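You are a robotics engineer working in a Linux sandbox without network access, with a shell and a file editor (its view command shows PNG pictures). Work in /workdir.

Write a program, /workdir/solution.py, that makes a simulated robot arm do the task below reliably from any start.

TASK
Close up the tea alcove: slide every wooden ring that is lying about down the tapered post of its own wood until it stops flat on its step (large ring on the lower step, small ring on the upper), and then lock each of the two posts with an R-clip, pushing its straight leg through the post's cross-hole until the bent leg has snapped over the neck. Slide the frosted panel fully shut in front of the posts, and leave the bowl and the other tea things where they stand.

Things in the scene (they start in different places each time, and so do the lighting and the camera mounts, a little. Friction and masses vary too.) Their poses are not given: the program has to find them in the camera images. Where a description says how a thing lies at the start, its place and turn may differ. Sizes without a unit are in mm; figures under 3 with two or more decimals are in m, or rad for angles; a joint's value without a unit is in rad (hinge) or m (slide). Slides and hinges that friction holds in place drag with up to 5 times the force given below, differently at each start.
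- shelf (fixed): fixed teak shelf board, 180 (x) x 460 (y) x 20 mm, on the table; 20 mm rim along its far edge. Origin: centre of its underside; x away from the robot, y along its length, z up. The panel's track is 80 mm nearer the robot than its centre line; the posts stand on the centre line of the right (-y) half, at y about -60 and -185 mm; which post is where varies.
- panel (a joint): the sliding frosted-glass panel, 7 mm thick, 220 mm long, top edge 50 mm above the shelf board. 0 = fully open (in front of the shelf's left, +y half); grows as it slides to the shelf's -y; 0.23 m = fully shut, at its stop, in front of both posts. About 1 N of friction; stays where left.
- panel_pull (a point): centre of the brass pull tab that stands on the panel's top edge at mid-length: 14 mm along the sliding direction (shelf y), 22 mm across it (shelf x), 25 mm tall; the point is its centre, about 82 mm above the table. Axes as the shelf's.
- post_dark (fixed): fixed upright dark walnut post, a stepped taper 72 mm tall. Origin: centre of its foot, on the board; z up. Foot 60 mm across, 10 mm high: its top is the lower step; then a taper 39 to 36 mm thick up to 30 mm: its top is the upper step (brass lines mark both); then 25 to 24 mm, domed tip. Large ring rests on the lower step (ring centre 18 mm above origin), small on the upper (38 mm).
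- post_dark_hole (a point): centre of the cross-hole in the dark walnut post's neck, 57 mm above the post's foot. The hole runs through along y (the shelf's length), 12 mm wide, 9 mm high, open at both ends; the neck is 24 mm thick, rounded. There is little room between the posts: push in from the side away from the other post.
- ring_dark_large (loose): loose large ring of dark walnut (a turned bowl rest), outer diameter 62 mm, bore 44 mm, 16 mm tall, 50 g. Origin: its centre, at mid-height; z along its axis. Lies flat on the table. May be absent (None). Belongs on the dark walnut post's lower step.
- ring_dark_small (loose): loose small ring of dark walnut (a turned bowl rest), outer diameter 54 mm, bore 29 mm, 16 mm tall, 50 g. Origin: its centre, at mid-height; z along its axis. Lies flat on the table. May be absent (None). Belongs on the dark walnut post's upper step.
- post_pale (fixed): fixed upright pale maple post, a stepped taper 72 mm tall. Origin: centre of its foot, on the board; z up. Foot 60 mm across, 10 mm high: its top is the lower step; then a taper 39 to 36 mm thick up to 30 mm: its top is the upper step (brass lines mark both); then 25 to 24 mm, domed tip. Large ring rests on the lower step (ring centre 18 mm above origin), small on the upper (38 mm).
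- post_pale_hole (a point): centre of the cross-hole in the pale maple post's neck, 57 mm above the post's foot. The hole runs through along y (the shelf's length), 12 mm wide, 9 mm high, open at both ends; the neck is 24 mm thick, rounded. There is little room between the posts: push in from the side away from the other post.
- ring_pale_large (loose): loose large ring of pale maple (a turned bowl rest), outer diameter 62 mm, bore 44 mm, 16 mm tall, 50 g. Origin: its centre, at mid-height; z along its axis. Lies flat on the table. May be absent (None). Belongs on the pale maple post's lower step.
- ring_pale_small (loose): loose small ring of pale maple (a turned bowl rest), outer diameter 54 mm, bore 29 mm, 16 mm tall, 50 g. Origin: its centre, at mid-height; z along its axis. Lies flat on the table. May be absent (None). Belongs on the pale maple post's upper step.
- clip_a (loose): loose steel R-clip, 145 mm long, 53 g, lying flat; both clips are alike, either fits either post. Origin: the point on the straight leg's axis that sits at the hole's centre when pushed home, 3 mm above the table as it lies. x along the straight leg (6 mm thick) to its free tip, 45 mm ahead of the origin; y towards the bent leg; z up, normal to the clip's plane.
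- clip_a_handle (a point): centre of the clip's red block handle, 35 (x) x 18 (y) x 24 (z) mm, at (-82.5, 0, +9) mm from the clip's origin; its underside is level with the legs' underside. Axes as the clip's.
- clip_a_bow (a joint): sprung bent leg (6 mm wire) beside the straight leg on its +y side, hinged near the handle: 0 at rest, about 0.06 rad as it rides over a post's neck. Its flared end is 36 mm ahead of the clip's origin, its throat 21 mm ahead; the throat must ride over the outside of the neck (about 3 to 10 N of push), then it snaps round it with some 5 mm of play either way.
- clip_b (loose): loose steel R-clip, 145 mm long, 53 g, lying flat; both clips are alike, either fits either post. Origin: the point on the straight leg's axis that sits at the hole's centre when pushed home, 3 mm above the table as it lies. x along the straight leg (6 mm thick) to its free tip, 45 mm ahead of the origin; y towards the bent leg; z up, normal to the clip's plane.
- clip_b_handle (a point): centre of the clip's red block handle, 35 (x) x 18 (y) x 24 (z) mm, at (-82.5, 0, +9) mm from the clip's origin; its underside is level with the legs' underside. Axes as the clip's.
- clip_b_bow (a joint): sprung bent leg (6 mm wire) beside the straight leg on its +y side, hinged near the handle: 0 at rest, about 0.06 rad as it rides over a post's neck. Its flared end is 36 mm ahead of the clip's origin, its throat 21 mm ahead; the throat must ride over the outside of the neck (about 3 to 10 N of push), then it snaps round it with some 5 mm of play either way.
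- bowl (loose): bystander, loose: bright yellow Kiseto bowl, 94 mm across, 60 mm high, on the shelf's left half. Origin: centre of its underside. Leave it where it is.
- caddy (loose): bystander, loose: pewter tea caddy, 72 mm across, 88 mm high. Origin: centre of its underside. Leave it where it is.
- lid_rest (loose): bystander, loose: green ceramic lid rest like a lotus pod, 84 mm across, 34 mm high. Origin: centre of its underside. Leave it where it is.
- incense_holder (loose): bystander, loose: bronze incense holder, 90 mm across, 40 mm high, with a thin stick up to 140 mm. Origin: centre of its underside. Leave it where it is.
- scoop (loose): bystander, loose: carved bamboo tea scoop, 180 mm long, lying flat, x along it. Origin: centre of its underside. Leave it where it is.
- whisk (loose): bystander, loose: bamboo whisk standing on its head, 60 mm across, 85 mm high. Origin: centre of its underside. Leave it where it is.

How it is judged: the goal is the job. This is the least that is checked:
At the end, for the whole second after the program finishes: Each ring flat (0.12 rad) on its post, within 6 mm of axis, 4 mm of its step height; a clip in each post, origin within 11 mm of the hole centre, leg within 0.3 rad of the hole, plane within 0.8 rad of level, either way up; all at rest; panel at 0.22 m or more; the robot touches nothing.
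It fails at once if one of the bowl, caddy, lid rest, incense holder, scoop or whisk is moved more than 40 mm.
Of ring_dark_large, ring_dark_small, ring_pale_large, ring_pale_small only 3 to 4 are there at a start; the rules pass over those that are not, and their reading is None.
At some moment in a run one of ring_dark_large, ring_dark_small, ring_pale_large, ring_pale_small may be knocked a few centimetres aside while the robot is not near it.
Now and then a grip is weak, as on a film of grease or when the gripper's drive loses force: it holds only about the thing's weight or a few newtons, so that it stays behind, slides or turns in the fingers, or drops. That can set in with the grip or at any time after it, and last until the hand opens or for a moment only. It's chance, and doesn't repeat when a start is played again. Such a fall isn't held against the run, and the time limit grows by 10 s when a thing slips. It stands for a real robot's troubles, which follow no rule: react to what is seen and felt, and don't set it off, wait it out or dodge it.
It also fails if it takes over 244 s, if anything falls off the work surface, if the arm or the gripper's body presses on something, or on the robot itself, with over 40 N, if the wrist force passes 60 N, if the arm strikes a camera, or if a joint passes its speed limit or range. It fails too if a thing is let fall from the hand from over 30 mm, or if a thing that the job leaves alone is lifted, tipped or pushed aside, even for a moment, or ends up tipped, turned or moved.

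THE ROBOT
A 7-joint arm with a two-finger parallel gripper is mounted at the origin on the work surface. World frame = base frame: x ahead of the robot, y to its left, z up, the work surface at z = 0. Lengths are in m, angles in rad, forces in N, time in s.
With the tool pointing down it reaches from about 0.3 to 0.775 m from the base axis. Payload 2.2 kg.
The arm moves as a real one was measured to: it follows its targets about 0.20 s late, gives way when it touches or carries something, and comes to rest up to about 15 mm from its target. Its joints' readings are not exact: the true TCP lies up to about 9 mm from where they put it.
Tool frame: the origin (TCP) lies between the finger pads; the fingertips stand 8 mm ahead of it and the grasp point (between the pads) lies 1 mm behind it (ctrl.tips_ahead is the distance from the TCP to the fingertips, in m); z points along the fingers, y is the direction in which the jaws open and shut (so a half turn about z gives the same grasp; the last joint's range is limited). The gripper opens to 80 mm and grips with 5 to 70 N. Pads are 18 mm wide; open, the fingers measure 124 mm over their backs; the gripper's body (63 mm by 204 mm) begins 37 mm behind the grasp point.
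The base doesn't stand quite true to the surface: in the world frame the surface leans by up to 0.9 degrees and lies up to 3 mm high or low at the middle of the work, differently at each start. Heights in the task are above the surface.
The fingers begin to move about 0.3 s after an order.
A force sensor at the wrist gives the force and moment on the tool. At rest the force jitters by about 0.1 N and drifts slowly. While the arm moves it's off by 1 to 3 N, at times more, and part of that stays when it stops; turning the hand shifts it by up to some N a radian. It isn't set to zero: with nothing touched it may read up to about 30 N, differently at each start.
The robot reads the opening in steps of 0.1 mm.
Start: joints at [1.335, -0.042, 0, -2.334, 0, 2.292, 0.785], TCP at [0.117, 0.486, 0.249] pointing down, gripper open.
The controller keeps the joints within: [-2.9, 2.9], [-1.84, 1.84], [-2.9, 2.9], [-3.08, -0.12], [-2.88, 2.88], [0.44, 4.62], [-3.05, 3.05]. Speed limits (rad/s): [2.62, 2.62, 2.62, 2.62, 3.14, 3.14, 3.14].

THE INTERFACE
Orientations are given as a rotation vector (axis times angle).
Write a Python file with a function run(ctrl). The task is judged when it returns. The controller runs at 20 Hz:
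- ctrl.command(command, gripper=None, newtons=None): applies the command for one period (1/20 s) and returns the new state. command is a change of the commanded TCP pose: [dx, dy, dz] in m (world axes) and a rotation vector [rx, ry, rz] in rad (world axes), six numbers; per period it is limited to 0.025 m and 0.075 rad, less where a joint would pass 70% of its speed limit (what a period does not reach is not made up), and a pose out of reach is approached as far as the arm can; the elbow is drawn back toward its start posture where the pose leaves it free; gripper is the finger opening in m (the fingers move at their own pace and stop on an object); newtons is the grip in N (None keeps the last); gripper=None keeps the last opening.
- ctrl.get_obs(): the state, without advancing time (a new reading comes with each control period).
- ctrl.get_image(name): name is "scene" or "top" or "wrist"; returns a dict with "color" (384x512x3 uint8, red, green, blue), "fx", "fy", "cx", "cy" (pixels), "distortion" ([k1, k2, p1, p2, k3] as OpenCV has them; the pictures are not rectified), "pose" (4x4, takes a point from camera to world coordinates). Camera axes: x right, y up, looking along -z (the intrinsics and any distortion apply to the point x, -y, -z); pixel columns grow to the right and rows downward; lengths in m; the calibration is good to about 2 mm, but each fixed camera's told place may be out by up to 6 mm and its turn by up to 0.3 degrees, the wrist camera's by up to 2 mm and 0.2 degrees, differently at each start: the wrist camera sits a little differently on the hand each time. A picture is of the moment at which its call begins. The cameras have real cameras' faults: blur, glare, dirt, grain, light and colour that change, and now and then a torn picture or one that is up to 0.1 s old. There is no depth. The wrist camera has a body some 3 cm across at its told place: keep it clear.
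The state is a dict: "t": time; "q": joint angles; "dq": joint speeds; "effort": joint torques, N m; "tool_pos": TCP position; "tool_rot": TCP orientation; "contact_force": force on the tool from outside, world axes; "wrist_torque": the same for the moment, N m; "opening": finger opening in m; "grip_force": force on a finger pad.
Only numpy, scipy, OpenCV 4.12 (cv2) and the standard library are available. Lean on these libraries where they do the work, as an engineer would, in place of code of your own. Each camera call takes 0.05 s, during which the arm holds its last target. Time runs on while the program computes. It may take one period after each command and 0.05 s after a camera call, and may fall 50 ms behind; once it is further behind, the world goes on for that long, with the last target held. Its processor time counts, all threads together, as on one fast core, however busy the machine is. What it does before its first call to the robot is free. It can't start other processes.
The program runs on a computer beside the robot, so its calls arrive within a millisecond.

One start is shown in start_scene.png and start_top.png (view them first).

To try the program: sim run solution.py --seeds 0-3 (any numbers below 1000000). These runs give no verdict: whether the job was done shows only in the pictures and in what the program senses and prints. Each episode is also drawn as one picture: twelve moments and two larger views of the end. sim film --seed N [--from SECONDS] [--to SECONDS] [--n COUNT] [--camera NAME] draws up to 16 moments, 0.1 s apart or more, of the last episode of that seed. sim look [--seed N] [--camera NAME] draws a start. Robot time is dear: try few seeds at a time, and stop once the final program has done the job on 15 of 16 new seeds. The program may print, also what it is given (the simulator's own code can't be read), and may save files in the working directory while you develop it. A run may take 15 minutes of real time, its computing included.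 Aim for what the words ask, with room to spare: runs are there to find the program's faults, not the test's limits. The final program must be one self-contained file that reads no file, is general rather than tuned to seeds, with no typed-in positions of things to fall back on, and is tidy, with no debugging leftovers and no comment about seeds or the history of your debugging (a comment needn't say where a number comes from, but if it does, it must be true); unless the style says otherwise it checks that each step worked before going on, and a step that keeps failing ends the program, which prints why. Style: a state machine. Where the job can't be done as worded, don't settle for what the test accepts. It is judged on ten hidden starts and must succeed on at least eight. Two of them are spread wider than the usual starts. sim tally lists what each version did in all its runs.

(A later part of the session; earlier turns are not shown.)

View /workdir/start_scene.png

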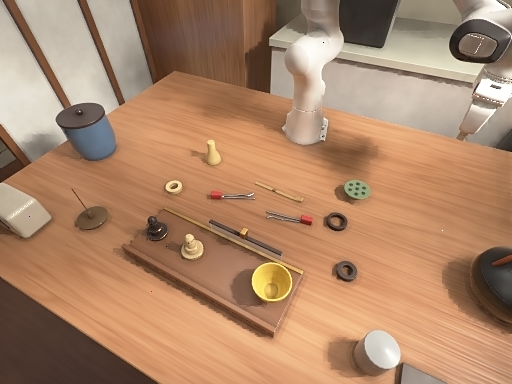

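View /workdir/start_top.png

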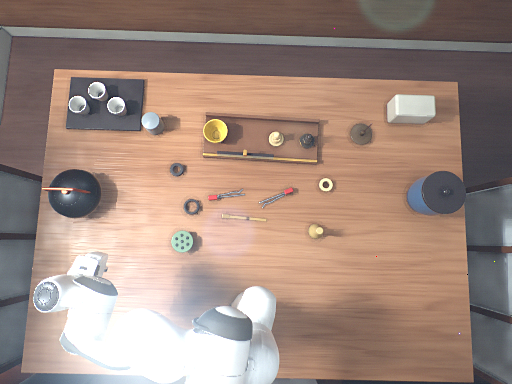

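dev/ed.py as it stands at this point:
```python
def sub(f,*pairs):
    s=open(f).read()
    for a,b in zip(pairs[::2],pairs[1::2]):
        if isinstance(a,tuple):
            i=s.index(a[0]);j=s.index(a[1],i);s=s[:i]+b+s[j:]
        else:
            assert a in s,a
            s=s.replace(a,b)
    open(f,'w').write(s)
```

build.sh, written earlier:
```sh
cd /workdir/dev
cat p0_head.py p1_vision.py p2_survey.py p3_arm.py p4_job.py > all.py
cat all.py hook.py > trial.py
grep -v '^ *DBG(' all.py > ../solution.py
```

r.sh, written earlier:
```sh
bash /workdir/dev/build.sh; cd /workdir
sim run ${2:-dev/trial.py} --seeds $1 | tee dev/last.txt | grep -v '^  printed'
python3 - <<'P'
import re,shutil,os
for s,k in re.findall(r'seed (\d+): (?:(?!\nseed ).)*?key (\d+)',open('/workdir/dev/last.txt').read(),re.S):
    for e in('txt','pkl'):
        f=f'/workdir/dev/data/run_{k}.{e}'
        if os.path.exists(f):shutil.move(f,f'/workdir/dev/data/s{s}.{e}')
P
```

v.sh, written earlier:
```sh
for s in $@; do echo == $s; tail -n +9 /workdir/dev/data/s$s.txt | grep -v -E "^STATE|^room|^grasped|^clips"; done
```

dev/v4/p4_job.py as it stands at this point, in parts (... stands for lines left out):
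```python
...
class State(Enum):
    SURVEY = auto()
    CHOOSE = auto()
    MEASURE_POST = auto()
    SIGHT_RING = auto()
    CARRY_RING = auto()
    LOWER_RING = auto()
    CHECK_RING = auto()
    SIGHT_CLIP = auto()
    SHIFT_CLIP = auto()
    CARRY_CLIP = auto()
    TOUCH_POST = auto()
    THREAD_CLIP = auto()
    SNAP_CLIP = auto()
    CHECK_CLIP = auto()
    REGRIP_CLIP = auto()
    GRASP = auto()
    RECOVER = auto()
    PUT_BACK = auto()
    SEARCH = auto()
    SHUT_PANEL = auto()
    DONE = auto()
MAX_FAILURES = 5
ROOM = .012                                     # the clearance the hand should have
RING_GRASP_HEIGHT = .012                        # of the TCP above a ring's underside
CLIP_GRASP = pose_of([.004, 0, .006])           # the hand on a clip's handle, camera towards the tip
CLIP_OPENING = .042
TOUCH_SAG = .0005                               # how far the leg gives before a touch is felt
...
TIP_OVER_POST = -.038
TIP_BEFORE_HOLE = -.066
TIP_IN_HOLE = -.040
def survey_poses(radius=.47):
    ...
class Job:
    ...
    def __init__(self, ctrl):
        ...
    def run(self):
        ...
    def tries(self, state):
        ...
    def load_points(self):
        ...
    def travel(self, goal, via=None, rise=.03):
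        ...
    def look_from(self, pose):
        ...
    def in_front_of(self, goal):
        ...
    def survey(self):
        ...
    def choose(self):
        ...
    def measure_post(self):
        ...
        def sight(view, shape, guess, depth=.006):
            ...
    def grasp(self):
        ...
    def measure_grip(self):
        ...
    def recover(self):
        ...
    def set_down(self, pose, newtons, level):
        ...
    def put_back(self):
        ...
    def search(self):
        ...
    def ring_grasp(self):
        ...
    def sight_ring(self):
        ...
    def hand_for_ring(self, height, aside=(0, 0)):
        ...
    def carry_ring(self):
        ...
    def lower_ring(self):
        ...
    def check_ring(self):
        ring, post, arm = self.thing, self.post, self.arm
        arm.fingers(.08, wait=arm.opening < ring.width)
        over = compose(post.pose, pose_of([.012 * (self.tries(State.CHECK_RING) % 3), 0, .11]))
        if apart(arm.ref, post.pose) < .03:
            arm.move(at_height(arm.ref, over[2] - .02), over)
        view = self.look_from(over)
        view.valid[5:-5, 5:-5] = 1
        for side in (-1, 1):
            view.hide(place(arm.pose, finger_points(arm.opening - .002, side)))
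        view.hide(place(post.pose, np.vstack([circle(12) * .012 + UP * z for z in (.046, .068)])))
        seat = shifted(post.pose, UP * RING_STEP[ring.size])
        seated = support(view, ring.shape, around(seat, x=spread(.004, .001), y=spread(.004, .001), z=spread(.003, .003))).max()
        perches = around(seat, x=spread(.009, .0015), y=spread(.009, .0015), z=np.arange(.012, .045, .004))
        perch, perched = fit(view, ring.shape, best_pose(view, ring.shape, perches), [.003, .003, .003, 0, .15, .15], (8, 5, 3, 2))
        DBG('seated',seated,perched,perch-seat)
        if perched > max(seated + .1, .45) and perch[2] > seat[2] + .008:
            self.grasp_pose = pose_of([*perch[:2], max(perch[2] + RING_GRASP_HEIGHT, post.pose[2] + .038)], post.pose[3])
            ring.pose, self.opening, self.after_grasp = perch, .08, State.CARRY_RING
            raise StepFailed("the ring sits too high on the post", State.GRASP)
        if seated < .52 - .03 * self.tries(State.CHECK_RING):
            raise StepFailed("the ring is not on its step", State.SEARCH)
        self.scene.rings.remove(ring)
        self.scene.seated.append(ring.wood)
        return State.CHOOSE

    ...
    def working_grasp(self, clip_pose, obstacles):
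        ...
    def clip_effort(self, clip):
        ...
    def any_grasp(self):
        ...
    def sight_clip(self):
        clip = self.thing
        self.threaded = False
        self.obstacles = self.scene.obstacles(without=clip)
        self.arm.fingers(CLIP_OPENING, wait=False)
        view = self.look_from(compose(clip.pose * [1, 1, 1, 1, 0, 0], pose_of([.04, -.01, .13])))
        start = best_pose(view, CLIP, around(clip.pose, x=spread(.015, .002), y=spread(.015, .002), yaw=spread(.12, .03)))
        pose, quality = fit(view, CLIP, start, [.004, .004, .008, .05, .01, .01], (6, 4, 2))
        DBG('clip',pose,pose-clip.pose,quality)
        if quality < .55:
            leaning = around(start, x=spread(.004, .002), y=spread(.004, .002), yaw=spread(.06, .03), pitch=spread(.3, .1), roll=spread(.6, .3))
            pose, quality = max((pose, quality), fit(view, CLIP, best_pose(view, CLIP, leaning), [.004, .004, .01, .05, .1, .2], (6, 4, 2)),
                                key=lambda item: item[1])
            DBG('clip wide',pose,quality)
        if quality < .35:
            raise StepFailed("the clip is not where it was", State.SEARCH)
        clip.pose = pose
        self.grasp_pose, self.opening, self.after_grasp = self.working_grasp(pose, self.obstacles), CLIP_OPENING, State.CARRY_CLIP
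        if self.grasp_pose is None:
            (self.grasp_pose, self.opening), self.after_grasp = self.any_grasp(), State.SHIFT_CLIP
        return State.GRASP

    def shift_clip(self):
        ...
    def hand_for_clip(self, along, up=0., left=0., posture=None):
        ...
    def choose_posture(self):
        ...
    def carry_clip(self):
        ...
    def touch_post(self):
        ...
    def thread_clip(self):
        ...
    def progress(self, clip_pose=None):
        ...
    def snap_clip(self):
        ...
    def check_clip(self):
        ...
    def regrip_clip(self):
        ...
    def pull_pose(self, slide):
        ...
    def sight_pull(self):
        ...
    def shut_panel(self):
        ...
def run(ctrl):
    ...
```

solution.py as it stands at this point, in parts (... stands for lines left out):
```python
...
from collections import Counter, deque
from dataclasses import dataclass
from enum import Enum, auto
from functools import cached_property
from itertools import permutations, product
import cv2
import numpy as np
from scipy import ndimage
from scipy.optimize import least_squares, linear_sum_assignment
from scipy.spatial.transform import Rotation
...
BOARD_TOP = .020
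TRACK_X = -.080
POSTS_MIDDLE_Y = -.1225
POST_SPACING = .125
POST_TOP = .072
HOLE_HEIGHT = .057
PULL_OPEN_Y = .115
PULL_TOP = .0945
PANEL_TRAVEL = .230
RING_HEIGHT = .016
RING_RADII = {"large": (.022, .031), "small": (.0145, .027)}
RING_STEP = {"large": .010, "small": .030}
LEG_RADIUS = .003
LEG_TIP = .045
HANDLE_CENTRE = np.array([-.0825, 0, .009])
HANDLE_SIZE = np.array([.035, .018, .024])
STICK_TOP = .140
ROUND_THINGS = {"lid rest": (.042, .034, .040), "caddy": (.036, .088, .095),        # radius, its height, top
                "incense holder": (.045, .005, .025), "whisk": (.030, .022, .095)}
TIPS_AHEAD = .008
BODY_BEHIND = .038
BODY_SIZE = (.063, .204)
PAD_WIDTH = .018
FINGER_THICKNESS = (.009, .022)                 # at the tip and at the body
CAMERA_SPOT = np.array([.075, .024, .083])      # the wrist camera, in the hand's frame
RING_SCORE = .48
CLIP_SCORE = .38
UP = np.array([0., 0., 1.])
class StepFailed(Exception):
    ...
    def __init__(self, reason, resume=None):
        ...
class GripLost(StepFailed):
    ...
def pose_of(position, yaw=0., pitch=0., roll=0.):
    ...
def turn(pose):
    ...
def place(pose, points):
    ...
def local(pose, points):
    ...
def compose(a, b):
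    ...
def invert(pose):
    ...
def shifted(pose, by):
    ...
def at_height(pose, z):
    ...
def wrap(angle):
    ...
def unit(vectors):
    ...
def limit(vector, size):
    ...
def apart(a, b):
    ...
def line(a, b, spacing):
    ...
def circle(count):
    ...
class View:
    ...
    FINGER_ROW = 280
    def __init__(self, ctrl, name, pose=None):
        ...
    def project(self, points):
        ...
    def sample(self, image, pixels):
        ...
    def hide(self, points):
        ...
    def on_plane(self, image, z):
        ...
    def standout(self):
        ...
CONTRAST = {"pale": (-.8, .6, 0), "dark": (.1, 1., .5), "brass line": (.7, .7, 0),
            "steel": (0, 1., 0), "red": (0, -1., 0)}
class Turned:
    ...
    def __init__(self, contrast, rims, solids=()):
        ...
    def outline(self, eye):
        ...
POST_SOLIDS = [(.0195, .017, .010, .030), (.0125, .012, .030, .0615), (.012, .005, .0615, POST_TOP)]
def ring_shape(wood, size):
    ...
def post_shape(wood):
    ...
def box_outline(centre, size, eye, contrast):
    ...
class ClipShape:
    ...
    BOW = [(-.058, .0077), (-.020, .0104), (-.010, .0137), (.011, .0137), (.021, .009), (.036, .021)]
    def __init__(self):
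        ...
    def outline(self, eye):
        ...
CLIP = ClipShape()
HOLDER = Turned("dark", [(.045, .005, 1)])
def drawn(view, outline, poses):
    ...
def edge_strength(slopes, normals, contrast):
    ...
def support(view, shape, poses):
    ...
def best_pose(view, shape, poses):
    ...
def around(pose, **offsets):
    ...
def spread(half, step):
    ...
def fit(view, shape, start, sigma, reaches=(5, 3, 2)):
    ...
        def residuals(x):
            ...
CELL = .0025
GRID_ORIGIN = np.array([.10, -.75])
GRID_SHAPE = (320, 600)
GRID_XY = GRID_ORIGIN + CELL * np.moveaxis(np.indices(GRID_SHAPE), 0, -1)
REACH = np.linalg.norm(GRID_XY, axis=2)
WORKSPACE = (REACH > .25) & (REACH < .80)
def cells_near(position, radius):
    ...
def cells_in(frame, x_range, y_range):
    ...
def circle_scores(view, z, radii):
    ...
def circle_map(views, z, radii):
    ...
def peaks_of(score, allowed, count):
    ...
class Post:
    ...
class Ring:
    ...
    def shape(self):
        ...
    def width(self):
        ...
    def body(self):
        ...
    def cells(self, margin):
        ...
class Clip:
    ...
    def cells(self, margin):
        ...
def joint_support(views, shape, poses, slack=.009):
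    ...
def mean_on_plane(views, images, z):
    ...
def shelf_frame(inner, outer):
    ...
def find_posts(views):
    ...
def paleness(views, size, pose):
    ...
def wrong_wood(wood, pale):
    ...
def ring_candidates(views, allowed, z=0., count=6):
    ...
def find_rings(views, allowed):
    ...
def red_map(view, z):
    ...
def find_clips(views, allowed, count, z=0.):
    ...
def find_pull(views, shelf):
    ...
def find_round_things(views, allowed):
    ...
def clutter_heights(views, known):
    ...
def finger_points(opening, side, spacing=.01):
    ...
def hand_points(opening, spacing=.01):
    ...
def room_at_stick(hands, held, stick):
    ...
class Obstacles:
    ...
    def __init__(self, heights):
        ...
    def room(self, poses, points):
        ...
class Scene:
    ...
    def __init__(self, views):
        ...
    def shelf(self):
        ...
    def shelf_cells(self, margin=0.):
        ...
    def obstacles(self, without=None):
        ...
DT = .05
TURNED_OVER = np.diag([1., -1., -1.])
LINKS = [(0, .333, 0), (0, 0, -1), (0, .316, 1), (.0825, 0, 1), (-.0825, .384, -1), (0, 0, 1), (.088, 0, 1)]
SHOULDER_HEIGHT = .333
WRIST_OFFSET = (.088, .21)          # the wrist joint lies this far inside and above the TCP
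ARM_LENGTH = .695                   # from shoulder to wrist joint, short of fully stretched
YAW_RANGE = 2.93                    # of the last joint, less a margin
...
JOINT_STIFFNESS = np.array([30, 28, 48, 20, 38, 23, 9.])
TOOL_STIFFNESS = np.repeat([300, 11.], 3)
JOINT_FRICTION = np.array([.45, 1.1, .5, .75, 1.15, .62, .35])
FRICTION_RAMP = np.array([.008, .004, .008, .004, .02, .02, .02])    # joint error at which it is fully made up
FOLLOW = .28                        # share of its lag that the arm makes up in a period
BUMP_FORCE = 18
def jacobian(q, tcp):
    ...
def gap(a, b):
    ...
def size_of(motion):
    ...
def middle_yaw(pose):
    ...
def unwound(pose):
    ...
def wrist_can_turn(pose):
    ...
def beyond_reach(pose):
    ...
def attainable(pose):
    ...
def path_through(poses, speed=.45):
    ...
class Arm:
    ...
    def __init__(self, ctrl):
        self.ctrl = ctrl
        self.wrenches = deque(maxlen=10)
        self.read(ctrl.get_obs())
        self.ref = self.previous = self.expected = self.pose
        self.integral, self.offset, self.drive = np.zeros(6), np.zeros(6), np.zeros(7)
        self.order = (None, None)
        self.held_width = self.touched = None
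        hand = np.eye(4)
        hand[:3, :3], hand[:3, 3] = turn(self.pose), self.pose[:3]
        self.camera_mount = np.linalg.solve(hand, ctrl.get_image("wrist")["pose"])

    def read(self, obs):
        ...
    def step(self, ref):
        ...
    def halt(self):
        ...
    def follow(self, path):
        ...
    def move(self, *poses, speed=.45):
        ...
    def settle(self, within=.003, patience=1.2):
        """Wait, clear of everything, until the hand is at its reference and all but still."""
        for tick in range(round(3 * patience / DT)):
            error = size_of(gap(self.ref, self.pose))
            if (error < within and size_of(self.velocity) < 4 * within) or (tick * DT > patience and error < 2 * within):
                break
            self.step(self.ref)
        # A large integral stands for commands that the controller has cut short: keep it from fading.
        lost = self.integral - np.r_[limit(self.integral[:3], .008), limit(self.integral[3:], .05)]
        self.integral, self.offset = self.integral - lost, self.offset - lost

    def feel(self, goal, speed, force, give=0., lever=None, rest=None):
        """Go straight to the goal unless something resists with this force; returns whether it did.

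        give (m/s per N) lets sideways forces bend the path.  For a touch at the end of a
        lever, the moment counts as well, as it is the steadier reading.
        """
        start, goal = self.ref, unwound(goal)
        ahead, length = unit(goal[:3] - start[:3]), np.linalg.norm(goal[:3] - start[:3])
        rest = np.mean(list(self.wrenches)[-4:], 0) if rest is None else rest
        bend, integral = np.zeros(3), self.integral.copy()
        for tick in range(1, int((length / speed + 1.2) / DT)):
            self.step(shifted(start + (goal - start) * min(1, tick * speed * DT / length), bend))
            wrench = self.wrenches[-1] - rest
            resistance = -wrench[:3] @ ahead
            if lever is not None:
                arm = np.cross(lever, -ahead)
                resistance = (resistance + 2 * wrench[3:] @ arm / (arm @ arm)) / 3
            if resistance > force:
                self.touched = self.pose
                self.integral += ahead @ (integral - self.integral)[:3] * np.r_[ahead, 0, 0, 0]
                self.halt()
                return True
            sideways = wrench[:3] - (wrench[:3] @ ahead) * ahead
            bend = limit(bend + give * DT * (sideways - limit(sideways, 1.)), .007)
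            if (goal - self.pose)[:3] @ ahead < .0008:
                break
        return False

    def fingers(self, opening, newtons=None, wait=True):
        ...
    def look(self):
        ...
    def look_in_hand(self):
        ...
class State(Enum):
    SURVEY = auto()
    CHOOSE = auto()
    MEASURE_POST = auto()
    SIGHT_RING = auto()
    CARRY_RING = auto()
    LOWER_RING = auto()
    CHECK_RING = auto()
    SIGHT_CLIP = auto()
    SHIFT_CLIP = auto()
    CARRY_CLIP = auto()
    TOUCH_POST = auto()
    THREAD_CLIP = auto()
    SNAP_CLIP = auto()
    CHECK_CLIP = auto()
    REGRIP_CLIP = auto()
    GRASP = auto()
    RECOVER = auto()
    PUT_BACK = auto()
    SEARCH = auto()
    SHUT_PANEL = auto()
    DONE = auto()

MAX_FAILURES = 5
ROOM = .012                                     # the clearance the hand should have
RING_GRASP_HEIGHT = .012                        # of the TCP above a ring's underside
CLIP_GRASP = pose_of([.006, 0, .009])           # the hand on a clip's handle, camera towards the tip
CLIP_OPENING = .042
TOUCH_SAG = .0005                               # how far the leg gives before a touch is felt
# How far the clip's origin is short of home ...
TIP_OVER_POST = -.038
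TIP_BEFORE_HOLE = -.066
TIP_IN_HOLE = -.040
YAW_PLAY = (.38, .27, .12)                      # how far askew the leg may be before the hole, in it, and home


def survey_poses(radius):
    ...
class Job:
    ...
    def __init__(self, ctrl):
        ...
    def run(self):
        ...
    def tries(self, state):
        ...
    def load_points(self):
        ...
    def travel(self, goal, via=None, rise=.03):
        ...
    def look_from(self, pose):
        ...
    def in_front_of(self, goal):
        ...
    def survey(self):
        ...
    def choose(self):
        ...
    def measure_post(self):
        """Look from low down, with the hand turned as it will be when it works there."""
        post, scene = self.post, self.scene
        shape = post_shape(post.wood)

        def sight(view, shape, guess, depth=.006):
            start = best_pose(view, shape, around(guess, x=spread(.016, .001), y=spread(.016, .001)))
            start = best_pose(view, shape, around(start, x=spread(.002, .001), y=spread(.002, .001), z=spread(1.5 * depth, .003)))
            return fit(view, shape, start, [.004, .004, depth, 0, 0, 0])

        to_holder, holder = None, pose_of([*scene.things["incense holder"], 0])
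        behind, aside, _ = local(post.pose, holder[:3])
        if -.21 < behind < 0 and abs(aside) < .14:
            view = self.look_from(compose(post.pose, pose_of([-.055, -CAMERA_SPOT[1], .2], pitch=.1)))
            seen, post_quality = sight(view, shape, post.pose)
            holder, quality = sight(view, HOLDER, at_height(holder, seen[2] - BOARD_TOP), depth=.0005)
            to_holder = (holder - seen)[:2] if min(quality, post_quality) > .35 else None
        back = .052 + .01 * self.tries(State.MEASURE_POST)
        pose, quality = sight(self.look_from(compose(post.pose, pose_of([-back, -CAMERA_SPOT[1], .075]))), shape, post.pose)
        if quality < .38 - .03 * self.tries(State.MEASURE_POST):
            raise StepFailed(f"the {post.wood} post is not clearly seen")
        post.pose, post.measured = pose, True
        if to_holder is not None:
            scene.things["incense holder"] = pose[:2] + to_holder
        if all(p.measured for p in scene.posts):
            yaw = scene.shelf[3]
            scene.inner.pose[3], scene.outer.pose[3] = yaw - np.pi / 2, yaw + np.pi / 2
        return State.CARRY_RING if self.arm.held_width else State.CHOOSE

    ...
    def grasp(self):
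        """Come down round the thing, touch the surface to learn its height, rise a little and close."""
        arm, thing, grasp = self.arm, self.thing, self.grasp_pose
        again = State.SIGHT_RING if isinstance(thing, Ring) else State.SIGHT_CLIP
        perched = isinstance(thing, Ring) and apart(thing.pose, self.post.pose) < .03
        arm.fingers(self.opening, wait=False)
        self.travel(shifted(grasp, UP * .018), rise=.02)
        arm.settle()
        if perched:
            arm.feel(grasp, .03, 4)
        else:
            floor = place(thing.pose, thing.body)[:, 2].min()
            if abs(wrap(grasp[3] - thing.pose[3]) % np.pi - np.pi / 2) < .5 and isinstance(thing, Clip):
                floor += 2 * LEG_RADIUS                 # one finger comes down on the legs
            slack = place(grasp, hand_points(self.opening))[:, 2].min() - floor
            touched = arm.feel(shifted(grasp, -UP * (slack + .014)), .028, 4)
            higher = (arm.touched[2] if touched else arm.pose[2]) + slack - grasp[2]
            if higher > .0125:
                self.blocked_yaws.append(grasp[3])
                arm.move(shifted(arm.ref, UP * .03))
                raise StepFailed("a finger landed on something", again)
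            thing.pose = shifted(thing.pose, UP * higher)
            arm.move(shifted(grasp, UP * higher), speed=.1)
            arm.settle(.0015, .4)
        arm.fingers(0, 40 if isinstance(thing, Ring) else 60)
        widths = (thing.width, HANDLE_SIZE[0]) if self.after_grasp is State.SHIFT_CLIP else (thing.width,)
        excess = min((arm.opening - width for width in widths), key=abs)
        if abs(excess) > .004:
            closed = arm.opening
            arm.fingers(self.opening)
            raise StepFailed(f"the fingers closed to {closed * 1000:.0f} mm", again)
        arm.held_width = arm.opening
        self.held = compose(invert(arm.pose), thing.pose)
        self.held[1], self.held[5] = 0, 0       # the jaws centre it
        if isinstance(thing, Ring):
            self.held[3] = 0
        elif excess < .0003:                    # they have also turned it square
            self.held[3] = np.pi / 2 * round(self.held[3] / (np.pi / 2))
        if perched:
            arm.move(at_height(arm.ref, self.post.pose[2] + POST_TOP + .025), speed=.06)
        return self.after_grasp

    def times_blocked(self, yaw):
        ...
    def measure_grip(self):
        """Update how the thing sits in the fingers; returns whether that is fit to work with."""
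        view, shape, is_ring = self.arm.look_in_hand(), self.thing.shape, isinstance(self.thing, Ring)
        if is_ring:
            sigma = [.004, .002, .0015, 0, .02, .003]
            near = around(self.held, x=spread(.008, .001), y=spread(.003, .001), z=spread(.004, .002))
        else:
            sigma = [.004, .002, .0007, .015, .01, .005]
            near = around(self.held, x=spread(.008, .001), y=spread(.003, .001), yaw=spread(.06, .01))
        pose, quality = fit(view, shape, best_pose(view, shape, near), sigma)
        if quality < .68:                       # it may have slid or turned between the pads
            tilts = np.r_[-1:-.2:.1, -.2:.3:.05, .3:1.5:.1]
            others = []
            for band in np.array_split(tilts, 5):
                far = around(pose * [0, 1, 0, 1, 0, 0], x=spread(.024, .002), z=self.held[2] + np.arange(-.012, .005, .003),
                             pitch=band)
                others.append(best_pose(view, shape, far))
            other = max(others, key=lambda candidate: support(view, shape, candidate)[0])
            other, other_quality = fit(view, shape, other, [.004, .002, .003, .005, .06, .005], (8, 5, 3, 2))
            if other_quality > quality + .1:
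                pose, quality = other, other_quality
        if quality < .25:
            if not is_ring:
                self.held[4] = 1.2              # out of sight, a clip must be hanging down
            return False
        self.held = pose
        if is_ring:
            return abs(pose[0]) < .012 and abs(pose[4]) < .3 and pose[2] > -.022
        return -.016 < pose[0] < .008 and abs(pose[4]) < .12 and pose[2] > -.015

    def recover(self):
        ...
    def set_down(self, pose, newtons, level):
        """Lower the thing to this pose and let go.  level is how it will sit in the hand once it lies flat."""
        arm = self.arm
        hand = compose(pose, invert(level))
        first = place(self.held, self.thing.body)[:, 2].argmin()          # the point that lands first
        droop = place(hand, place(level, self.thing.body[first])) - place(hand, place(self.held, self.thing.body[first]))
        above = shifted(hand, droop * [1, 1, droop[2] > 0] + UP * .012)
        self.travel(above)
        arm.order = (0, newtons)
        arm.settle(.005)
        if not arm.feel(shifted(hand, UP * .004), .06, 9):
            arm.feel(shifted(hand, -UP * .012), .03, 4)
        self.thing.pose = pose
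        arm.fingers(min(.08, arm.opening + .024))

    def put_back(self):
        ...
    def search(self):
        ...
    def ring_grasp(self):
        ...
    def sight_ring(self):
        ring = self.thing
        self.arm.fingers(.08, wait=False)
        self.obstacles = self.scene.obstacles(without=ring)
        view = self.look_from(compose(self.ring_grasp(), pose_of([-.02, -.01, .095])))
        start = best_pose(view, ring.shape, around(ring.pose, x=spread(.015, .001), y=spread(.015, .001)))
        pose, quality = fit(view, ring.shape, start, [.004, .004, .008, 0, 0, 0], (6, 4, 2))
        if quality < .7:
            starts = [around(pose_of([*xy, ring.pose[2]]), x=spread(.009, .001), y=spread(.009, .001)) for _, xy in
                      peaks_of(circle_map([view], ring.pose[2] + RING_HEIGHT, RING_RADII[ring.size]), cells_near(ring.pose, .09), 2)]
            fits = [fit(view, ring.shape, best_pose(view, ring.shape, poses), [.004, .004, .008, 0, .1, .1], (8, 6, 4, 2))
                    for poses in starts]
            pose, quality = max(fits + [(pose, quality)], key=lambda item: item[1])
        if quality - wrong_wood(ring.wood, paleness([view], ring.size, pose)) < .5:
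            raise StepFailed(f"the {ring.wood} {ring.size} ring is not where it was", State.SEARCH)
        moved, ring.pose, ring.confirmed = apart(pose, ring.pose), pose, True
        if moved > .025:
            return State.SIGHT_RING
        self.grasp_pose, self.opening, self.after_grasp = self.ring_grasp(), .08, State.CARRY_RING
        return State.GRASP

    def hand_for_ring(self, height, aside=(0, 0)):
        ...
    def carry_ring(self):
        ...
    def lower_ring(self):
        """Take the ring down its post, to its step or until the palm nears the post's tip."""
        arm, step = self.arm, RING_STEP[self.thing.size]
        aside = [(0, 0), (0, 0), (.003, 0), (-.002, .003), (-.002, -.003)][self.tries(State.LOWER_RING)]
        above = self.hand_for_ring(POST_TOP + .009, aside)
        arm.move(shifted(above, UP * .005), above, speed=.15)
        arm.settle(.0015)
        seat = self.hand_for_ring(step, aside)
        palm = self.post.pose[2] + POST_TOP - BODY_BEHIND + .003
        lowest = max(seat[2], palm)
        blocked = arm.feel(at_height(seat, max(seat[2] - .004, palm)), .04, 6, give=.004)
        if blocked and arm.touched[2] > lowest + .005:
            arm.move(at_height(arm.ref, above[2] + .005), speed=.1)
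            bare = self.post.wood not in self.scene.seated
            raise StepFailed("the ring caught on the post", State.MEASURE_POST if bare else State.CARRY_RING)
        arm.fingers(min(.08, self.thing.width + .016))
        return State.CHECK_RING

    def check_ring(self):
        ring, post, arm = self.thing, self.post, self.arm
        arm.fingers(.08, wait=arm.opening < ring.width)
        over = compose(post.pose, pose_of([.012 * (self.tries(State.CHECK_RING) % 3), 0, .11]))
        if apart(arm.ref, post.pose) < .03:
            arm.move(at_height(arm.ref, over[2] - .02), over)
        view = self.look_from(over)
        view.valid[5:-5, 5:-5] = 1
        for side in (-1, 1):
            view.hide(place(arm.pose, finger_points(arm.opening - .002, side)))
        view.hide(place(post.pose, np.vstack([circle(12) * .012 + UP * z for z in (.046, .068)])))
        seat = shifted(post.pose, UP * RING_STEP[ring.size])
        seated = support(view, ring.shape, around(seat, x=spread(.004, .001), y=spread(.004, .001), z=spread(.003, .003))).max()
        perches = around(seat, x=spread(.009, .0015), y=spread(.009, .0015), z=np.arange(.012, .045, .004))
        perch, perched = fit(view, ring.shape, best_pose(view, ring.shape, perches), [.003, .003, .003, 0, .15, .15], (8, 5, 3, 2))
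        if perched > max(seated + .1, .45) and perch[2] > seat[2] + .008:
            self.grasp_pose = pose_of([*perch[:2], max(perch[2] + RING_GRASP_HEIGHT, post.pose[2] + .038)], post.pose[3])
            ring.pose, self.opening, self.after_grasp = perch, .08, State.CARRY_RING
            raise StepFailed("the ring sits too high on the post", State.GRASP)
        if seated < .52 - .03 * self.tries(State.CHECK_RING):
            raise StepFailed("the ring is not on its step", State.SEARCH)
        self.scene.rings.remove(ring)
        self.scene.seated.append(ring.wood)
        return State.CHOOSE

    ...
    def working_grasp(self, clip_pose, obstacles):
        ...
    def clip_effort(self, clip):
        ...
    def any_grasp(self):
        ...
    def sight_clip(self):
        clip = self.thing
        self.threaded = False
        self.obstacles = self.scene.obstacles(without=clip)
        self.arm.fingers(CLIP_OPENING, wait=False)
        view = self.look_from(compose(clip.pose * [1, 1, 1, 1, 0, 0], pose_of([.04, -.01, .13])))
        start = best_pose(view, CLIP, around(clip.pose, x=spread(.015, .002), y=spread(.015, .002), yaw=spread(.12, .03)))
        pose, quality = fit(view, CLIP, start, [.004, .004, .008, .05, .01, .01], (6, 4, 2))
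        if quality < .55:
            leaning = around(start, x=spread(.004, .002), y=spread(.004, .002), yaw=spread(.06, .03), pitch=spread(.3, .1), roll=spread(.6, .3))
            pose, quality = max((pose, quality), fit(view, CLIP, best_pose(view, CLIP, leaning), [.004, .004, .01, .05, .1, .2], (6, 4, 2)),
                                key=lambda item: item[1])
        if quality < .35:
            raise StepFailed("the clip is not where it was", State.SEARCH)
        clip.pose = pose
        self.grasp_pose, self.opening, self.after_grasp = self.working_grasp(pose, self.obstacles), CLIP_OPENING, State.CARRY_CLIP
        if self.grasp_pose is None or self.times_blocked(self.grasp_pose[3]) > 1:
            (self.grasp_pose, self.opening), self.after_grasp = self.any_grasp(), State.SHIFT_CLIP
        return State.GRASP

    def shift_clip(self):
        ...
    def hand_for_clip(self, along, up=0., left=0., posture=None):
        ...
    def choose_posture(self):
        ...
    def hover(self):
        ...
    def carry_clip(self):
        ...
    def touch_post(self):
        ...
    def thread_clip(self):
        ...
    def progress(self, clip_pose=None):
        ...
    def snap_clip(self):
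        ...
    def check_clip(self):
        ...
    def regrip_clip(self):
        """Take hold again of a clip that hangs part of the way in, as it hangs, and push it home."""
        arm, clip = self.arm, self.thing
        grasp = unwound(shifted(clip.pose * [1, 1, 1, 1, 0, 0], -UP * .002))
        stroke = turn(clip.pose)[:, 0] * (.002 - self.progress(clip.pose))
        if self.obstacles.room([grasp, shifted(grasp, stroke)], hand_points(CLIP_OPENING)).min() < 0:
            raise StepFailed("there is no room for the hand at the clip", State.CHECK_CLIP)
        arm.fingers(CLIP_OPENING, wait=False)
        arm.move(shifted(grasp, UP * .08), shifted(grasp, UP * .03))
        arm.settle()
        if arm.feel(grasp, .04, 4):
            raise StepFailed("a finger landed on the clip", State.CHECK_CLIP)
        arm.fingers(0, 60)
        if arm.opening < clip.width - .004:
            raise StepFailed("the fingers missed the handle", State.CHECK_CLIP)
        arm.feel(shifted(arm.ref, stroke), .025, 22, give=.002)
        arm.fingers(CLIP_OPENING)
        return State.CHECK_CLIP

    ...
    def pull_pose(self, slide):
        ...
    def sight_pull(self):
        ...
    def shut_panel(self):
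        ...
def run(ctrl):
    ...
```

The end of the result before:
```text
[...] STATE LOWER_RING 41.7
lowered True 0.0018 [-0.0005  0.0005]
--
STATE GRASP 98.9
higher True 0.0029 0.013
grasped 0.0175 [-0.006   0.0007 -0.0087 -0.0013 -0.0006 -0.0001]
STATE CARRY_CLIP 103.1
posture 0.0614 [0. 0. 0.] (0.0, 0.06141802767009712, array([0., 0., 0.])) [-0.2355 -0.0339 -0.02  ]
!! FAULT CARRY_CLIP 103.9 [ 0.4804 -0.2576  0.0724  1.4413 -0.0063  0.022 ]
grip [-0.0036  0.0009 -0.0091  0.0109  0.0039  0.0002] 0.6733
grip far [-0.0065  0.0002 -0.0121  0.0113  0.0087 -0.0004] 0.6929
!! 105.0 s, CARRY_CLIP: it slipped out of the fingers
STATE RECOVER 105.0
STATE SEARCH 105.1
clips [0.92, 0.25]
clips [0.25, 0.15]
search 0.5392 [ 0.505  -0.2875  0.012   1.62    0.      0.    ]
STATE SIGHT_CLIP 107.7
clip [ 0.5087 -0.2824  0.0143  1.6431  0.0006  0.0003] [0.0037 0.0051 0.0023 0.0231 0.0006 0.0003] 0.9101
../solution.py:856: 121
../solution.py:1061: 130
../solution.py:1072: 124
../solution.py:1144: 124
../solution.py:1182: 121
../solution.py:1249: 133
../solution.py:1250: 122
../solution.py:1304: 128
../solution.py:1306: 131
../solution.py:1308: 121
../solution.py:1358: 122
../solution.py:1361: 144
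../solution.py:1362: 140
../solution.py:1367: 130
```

```bash
cd /workdir/dev; python3 - <<'P'
from ed import sub
sub('p3_arm.py',
"            if (error < within and size_of(self.velocity) < 4 * within) or (tick * DT > patience and error < 2 * within):\n",
"            still = size_of(self.velocity) < 4 * within\n            if (error < within and still) or (error < 2 * within and tick * DT > patience):\n",
"        self.held_width = self.touched = None\n","        self.held_width = None                  # set while the fingers hold something\n        self.reached = self.pose                # how far the last feel() got\n",
"                self.touched = self.pose\n","",
"            wrench = self.wrenches[-1] - rest\n","            self.reached, wrench = self.pose, self.wrenches[-1] - rest\n")
sub('p4_job.py',
"""            touched = arm.feel(shifted(grasp, -UP * (slack + .014)), .028, 4)
            higher = (arm.touched[2] if touched else arm.pose[2]) + slack - grasp[2]
            DBG('higher',touched,higher,slack)""","""            arm.feel(shifted(grasp, -UP * (slack + .014)), .028, 4)
            higher = arm.reached[2] + slack - grasp[2]
            DBG('higher',higher,slack)""",
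"arm.touched","arm.reached",
"quality < .38 - .03 *","quality < .35 - .025 *",
"(.002 - self.progress(clip.pose))","(.004 - self.progress(clip.pose))",
"""            start = best_pose(view, shape, around(start, x=spread(.002, .001), y=spread(.002, .001), z=spread(1.5 * depth, .003)))
            return fit(view, shape, start, [""","""            near = around(start, x=spread(.002, .001), y=spread(.002, .001), z=spread(1.5 * depth, .003))
            return fit(view, shape, best_pose(view, shape, near), [""",
"""        pose, quality = sight(self.look_from(compose(post.pose, pose_of([-back, -CAMERA_SPOT[1], .075]))), shape, post.pose)
""","""        view = self.look_from(compose(post.pose, pose_of([-back, -CAMERA_SPOT[1], .075])))
        pose, quality = sight(view, shape, post.pose)
""",
'''"""Look from low down, with the hand turned as it will be when it works there."""''',
'''"""Look from low down, with the hand turned as it will be when it works there.  If the
        incense holder stands behind the post, first get both into one picture."""''',
("            tilts = np.r_[-1:-.2","            other, other_quality = fit"),'''            shifts = dict(x=spread(.024, .002), z=self.held[2] + np.arange(-.012, .005, .003))
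            others = [best_pose(view, shape, around(pose * [0, 1, 0, 1, 0, 0], pitch=tilts, **shifts))
                      for tilts in np.array_split(np.r_[-1:-.2:.1, -.2:.3:.05, .3:1.5:.1], 5)]
            other = max(others, key=lambda candidate: support(view, shape, candidate)[0])
''',
"""        droop = place(hand, place(level, self.thing.body[first])) - place(hand, place(self.held, self.thing.body[first]))
""","""        droop = turn(hand) @ (place(level, first) - place(self.held, first))
""",
"        first = place(self.held, self.thing.body)[:, 2].argmin()          # the point that lands first","        first = self.thing.body[place(self.held, self.thing.body)[:, 2].argmin()]       # the point that lands first",
("            starts = [around(pose_of([*xy, ring.pose[2]])","            pose, quality = max(fits"),'''            circles = circle_map([view], ring.pose[2] + RING_HEIGHT, RING_RADII[ring.size])
            spots = [pose_of([*xy, ring.pose[2]]) for _, xy in peaks_of(circles, cells_near(ring.pose, .09), 2)]
            starts = [best_pose(view, ring.shape, around(spot, x=spread(.009, .001), y=spread(.009, .001)))
                      for spot in spots]
            fits = [fit(view, ring.shape, start, [.004, .004, .008, 0, .1, .1], (8, 6, 4, 2)) for start in starts]
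''',
"        if quality < .7:\n            circles","        if quality < .7:                        # it may have been knocked aside, or lie tilted\n            circles",
("        seated = support(view, ring.shape","        DBG('seated'"),'''        seats = around(seat, x=spread(.004, .001), y=spread(.004, .001), z=spread(.003, .003))
        seated = support(view, ring.shape, seats).max()
        perches = around(seat, x=spread(.009, .0015), y=spread(.009, .0015), z=np.arange(.012, .045, .004))
        start = best_pose(view, ring.shape, perches)
        perch, perched = fit(view, ring.shape, start, [.003, .003, .003, 0, .15, .15], (8, 5, 3, 2))
''',
"""            self.grasp_pose = pose_of([*perch[:2], max(perch[2] + RING_GRASP_HEIGHT, post.pose[2] + .038)], post.pose[3])
""","""            height = max(perch[2] + RING_GRASP_HEIGHT, post.pose[2] + POST_TOP - BODY_BEHIND + .004)
            self.grasp_pose = pose_of([*perch[:2], height], post.pose[3])
""",
("        start = best_pose(view, CLIP, around(clip.pose","        pose, quality = fit(view, CLIP, start"),'''        near = around(clip.pose, x=spread(.015, .002), y=spread(.015, .002), yaw=spread(.12, .03))
        start = best_pose(view, CLIP, near)
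''',
("        if quality < .55:\n            leaning","            DBG('clip wide'"),'''        if quality < .55:                       # it may be leaning on something
            leaning = around(start, x=spread(.004, .002), y=spread(.004, .002),
                             yaw=spread(.06, .03), pitch=spread(.3, .1), roll=spread(.6, .3))
            other = fit(view, CLIP, best_pose(view, CLIP, leaning), [.004, .004, .01, .05, .1, .2], (6, 4, 2))
            pose, quality = max((pose, quality), other, key=lambda item: item[1])
''',
"""        self.grasp_pose, self.opening, self.after_grasp = self.working_grasp(pose, self.obstacles), CLIP_OPENING, State.CARRY_CLIP
""","""        self.grasp_pose = self.working_grasp(pose, self.obstacles)
        self.opening, self.after_grasp = CLIP_OPENING, State.CARRY_CLIP
""",
"# How far the clip's origin is short of home ...\n","# Where the clip's origin is along the hole, counted from home.\n")
P
bash build.sh; cd ..; awk 'length>120{print FILENAME":"FNR": "$0}' solution.py; grep -n -i -E "dbg|seed|open\(" solution.py; wc -l solution.py
python3 - <<'P'
import ast,re,collections
s=open('/workdir/solution.py').read();t=ast.parse(s)
c=collections.Counter(re.findall(r'\w+',s))
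names={n.id for n in ast.walk(t) if isinstance(n,ast.Name)}|{n.name for n in ast.walk(t) if isinstance(n,(ast.FunctionDef,ast.ClassDef))}|{n.attr for n in ast.walk(t) if isinstance(n,ast.Attribute) and isinstance(n.ctx,ast.Store)}
print([n for n in names if c[n]==1])
for f in ast.walk(t):
    if isinstance(f,ast.FunctionDef):
        st={n.id for n in ast.walk(f) if isinstance(n,ast.Name) and isinstance(n.ctx,ast.Store)}|{a.arg for a in f.args.args}
        ld={n.id for n in ast.walk(f) if isinstance(n,ast.Name) and isinstance(n.ctx,ast.Load)}
        if st-ld-{'_','self'}:print(f.name,st-ld)
P
cd dev; bash r.sh 100-103 solution.py
```

```text
1587 solution.py
['check_clip', 'carry_clip', 'sight_clip', 'snap_clip', 'tuple', 'check_ring', 'shift_clip', 'measure_post', 'Exception', 'dict', 'super', 'lower_ring', 'slice', 'thread_clip', 'regrip_clip', 'sight_ring', 'search', 'recover', 'carry_ring', 'put_back', 'shut_panel', 'touch_post', 'choose', 'getattr']
seed 100: ran (134.68 s, 4.68 s of it while the program computed)
  peaks (forces smoothed over 0.04 s; joint_speed as a share of its limit): {'wrist_N': 12.61, 'joint_speed': 0.55}
    67.2 s, CARRY_CLIP: it slipped out of the fingers
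    Done after 133.4 s: rings seated, posts locked, panel shut.
seed 101: ran (127.34 s, 4.04 s of it while the program computed)
  peaks (forces smoothed over 0.04 s; joint_speed as a share of its limit): {'wrist_N': 12.4, 'joint_speed': 0.56}
    Done after 126.0 s: rings seated, posts locked, panel shut.
seed 102: ran (124.67 s, 8.62 s of it while the program computed)
  peaks (forces smoothed over 0.04 s; joint_speed as a share of its limit): {'wrist_N': 10.32, 'joint_speed': 0.54}
    44.6 s, CHECK_RING: the ring is not on its step
    61.0 s, SEARCH: it is nowhere to be seen
    64.1 s, CHECK_RING: the ring is not on its step
    80.5 s, SEARCH: it is nowhere to be seen
    83.8 s, CHECK_RING: the ring is not on its step
    100.4 s, SEARCH: it is nowhere to be seen
    103.5 s, CHECK_RING: the ring is not on its step
    120.1 s, SEARCH: it is nowhere to be seen
    123.4 s, CHECK_RING: the ring is not on its step
    Giving up: CHECK_RING keeps failing (the ring is not on its step).
seed 103: ran (91.07 s, 2.83 s of it while the program computed)
  peaks (forces smoothed over 0.04 s; joint_speed as a share of its limit): {'wrist_N': 11.06, 'joint_speed': 0.56}
    74.3 s, LOWER_RING: the ring caught on the post
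    78.4 s, LOWER_RING: the ring caught on the post
    82.1 s, LOWER_RING: the ring caught on the post
    85.9 s, LOWER_RING: the ring caught on the post
    89.8 s, LOWER_RING: the ring caught on the post
    Giving up: LOWER_RING keeps failing (the ring caught on the post).
seed 100 drawn, picture: /workdir/pics/film_60_100.png
seed 101 drawn, picture: /workdir/pics/film_60_101.png
seed 102 drawn, picture: /workdir/pics/film_60_102.png
seed 103 drawn, picture: /workdir/pics/film_60_103.png
4 run
```

View /workdir/pics/film_60_102.png

View /workdir/pics/film_60_103.png

```bash
cd /workdir/dev; (cat trial.py; echo "MAX_FAILURES=2") > f2.py; bash r.sh 102,103 dev/f2.py; bash v.sh 102 103
```

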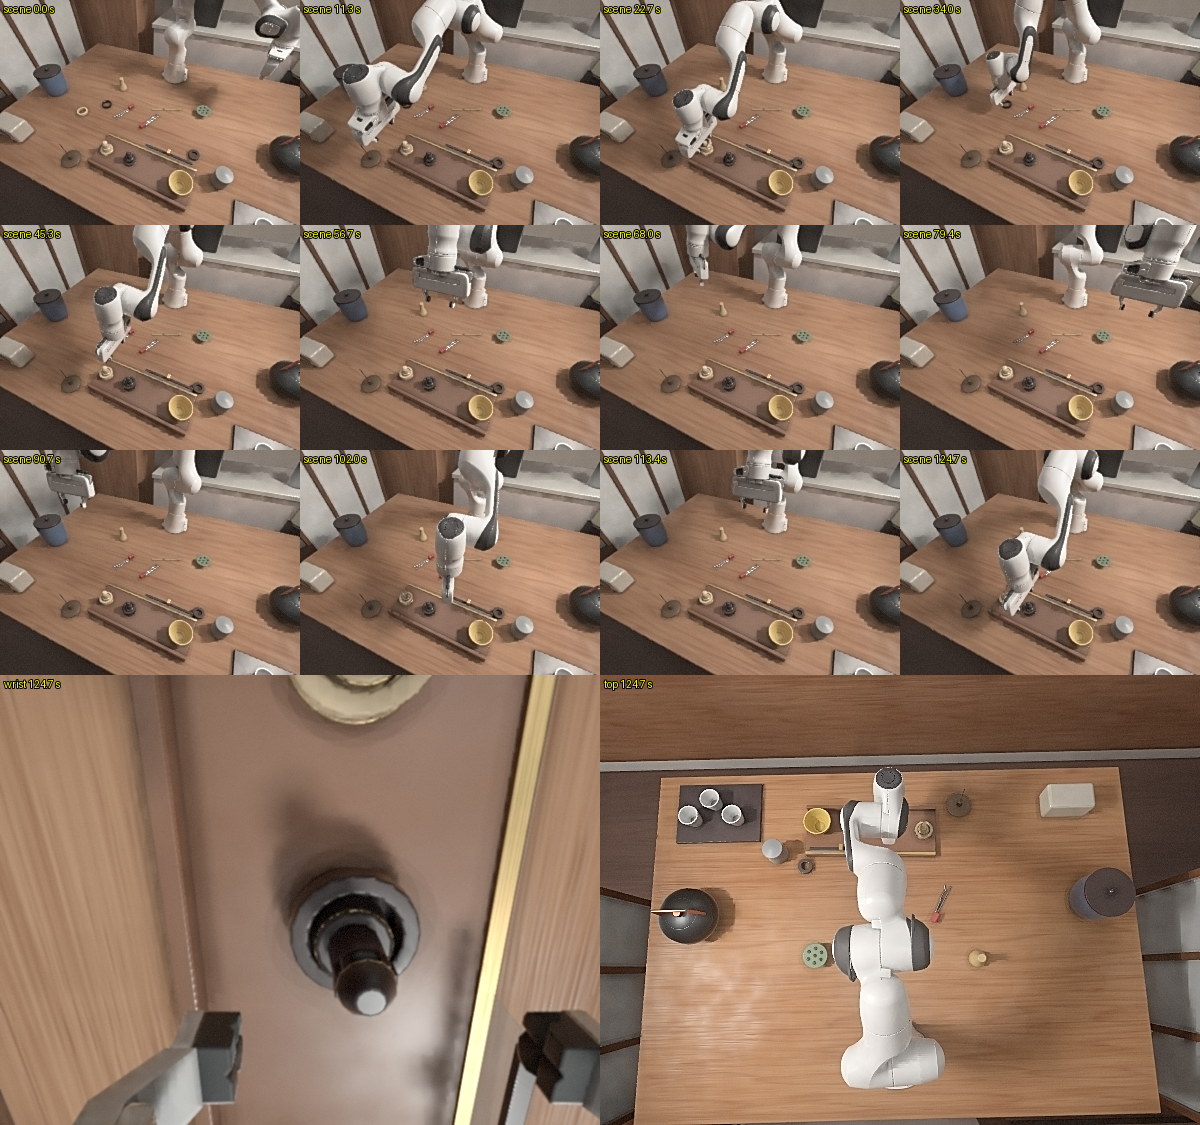

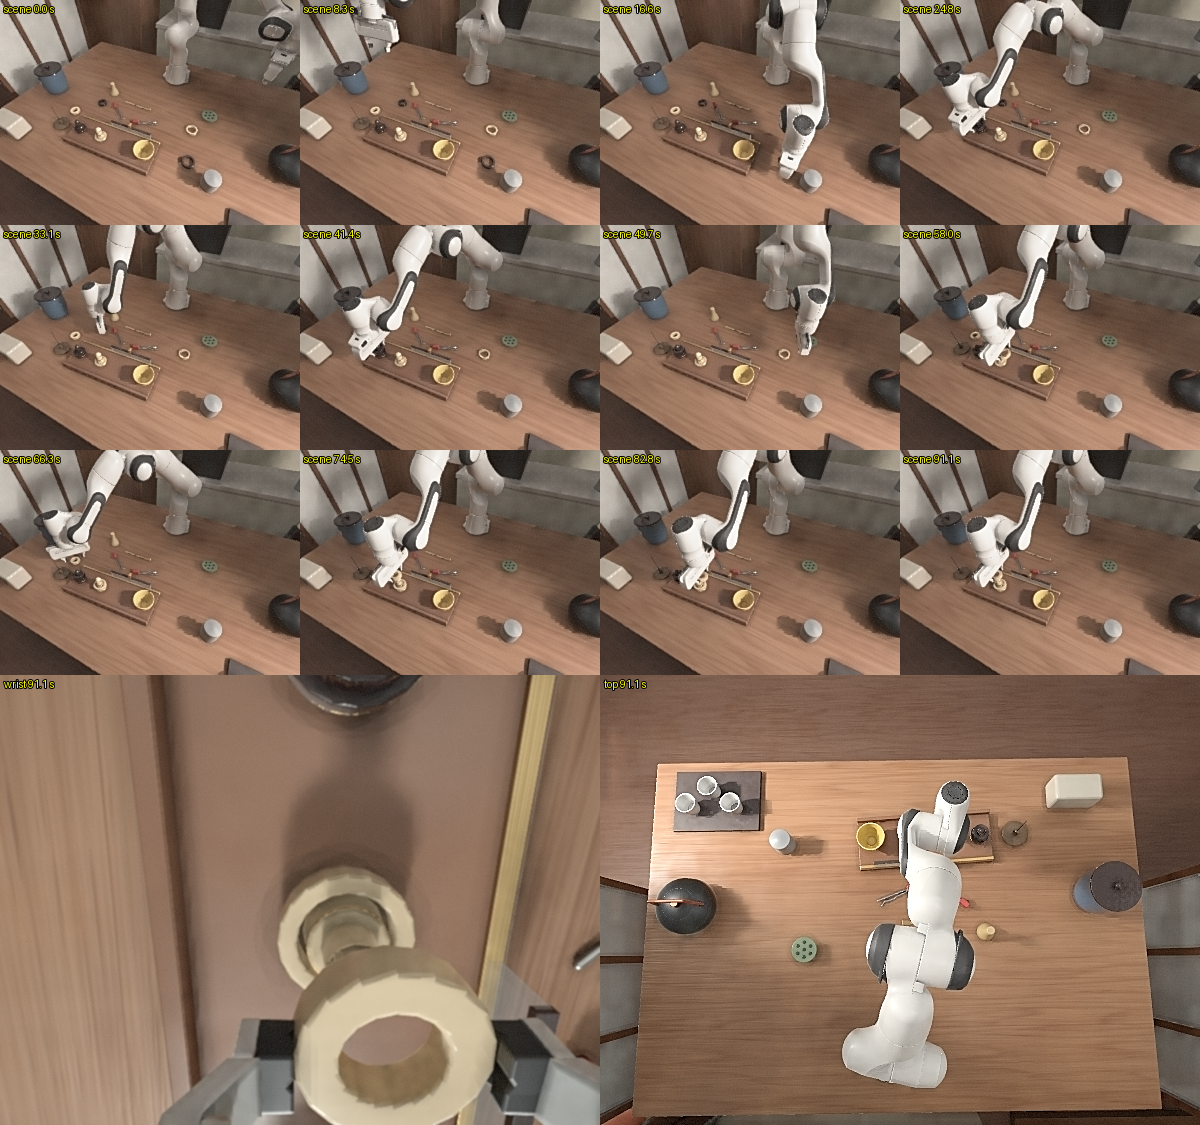

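```text
seed 102: ran (85.12 s, 5.52 s of it while the program computed)
  peaks (forces smoothed over 0.04 s; joint_speed as a share of its limit): {'wrist_N': 10.48, 'joint_speed': 0.63}
    key 24885
    26.1 s, CHECK_RING: the ring is not on its step
    41.9 s, SEARCH: it is nowhere to be seen
    63.5 s, CHECK_RING: the ring is not on its step
    80.5 s, SEARCH: it is nowhere to be seen
    83.7 s, CHECK_RING: the ring is not on its step
    Giving up: CHECK_RING keeps failing (the ring is not on its step).
seed 103: ran (78.79 s, 2.74 s of it while the program computed)
  peaks (forces smoothed over 0.04 s; joint_speed as a share of its limit): {'wrist_N': 11.33, 'joint_speed': 0.56}
    key 25166
    73.4 s, LOWER_RING: the ring caught on the post
    77.5 s, LOWER_RING: the ring caught on the post
    Giving up: LOWER_RING keeps failing (the ring caught on the post).
seed 102 drawn, picture: /workdir/pics/film_62_102.png
seed 103 drawn, picture: /workdir/pics/film_62_103.png
2 run
== 102
holder 0.409 0.61 [ 0.103  -0.1421] [ 0.095 -0.125]
post pale [ 0.7131 -0.1182  0.0159] [-0.0044 -0.0007 -0.0041] 0.462
ring pale large [ 0.5479 -0.4032 -0.005 ] [-0.0021 -0.0007 -0.005 ] 0.9424
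higher 0.0054 0.004
grip [ 0.0027  0.0012 -0.0154  0.      0.0034 -0.0007] 0.7706
lowered False 0.0032 [ 0.0002 -0.0006]
seated 0.4935 0.3063 [-0.0008  0.0036  0.0107  0.      0.0358 -0.1033]
!! 26.1 s, CHECK_RING: the ring is not on its step
search 0 None
search 0 None
search 0 None
search 0 None
search -0.1374 [0.305 0.275 0.    0.    0.    0.   ]
search -0.1897 [0.75 0.25 0.02 0.   0.   0.  ]
search -0.1731 [0.29 0.28 0.   0.   0.   0.  ]
!! 41.9 s, SEARCH: it is nowhere to be seen
seated 0.577 0.5603 [-0.0003 -0.0004  0.0056  0.     -0.0456  0.0031]
post dark [0.7196 0.0069 0.021 ] [-0.0054 -0.0006  0.001 ] 0.6776
ring dark large [ 0.4424 -0.3026 -0.0052] [-0.0026 -0.0001 -0.0052] 0.8402
higher 0.0054 0.004
grip [-0.0029  0.0006 -0.0161  0.      0.0015 -0.0001] 0.443
grip far [ 0.0006 -0.0003 -0.0234  0.     -0.2685  0.0001] 0.4285
lowered False 0.0005 [-0.0034 -0.0005]
seated 0.374 0.2548 [-0.0023 -0.0091  0.0109  0.     -0.1199 -0.0181]
!! 63.5 s, CHECK_RING: the ring is not on its step
search -0.1842 [ 0.51 -0.17  0.    0.    0.    0.  ]
search -0.0737 [ 0.27   -0.2925  0.      0.      0.      0.    ]
search -0.1549 [ 0.4525 -0.6425  0.      0.      0.      0.    ]
search -0.2044 [0.6625 0.0225 0.02   0.     0.     0.    ]
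search -0.2381 [ 0.6625 -0.1375  0.02    0.      0.      0.    ]
search -0.4391 [0.6375 0.1275 0.02   0.     0.     0.    ]
search -0.28 [0.685 0.345 0.    0.    0.    0.   ]
!! 80.5 s, SEARCH: it is nowhere to be seen
seated 0.3459 0.2412 [ 0.0075 -0.0032  0.0111  0.     -0.0657  0.0019]
!! 83.7 s, CHECK_RING: the ring is not on its step
!! Giving up: CHECK_RING keeps failing (the ring is not on its step).
== 103
holder 0.5508 0.5715 [ 0.0106 -0.136 ] [ 0.0125 -0.135 ]
post dark [ 0.6594 -0.3013  0.0207] [0.0019 0.0037 0.0007] 0.6435
ring dark large [ 0.5868  0.2689 -0.0011] [-0.0032 -0.0011 -0.0011] 0.8877
higher 0.006 0.004
grip [ 0.0023  0.     -0.0143  0.      0.0083 -0.0002] 0.8198
lowered False -0.0001 [-0.0012  0.0012]
seated 0.7805 0.5612 [ 0.0035  0.0031  0.01    0.     -0.1214 -0.1098]
ring dark small [ 0.4377 -0.3272 -0.0052] [-0.0023  0.0028 -0.0052] 0.9151
higher 0.0064 0.004
grip [-0.0024 -0.0009 -0.0153  0.     -0.0149 -0.0001] 0.795
lowered True -0.0001 [-0.0013  0.0004]
seated 0.7459 0.5353 [-0.0006  0.0058  0.0096  0.     -0.1082  0.0222]
post pale [ 0.6529 -0.1731  0.023 ] [-0.0021  0.0044  0.003 ] 0.3553
ring pale large [0.4199 0.2519 0.0028] [0.0124 0.0144 0.0028] 0.1087
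ring wide [ 0.4148  0.201  -0.0017  0.     -0.072   0.0139] 0.9469
ring pale large [ 0.4151  0.2009 -0.0018] [ 0.0003 -0.     -0.    ] 0.9565
higher 0.0064 0.0063
grip [ 0.0009 -0.0002 -0.0163  0.     -0.0418  0.0005] 0.798
lowered False -0.0002 [-0.0013  0.0005]
seated 0.9256 0.9309 [ 0.0021 -0.0021  0.0011  0.     -0.0505  0.0701]
ring pale small [ 0.5643 -0.4299 -0.0013] [ 0.0018  0.0026 -0.0013] 0.9724
higher 0.0059 0.004
grip [-0.0031 -0.0008 -0.0165  0.      0.0158  0.0007] 0.8981
lowered True 0.0182 [-0.0015  0.001 ]
!! 73.4 s, LOWER_RING: the ring caught on the post
grip [-0.0034 -0.0008 -0.0167  0.      0.0231  0.0012] 0.888
lowered True 0.0184 [-0.0013  0.0012]
!! 77.5 s, LOWER_RING: the ring caught on the post
!! Giving up: LOWER_RING keeps failing (the ring caught on the post).
```

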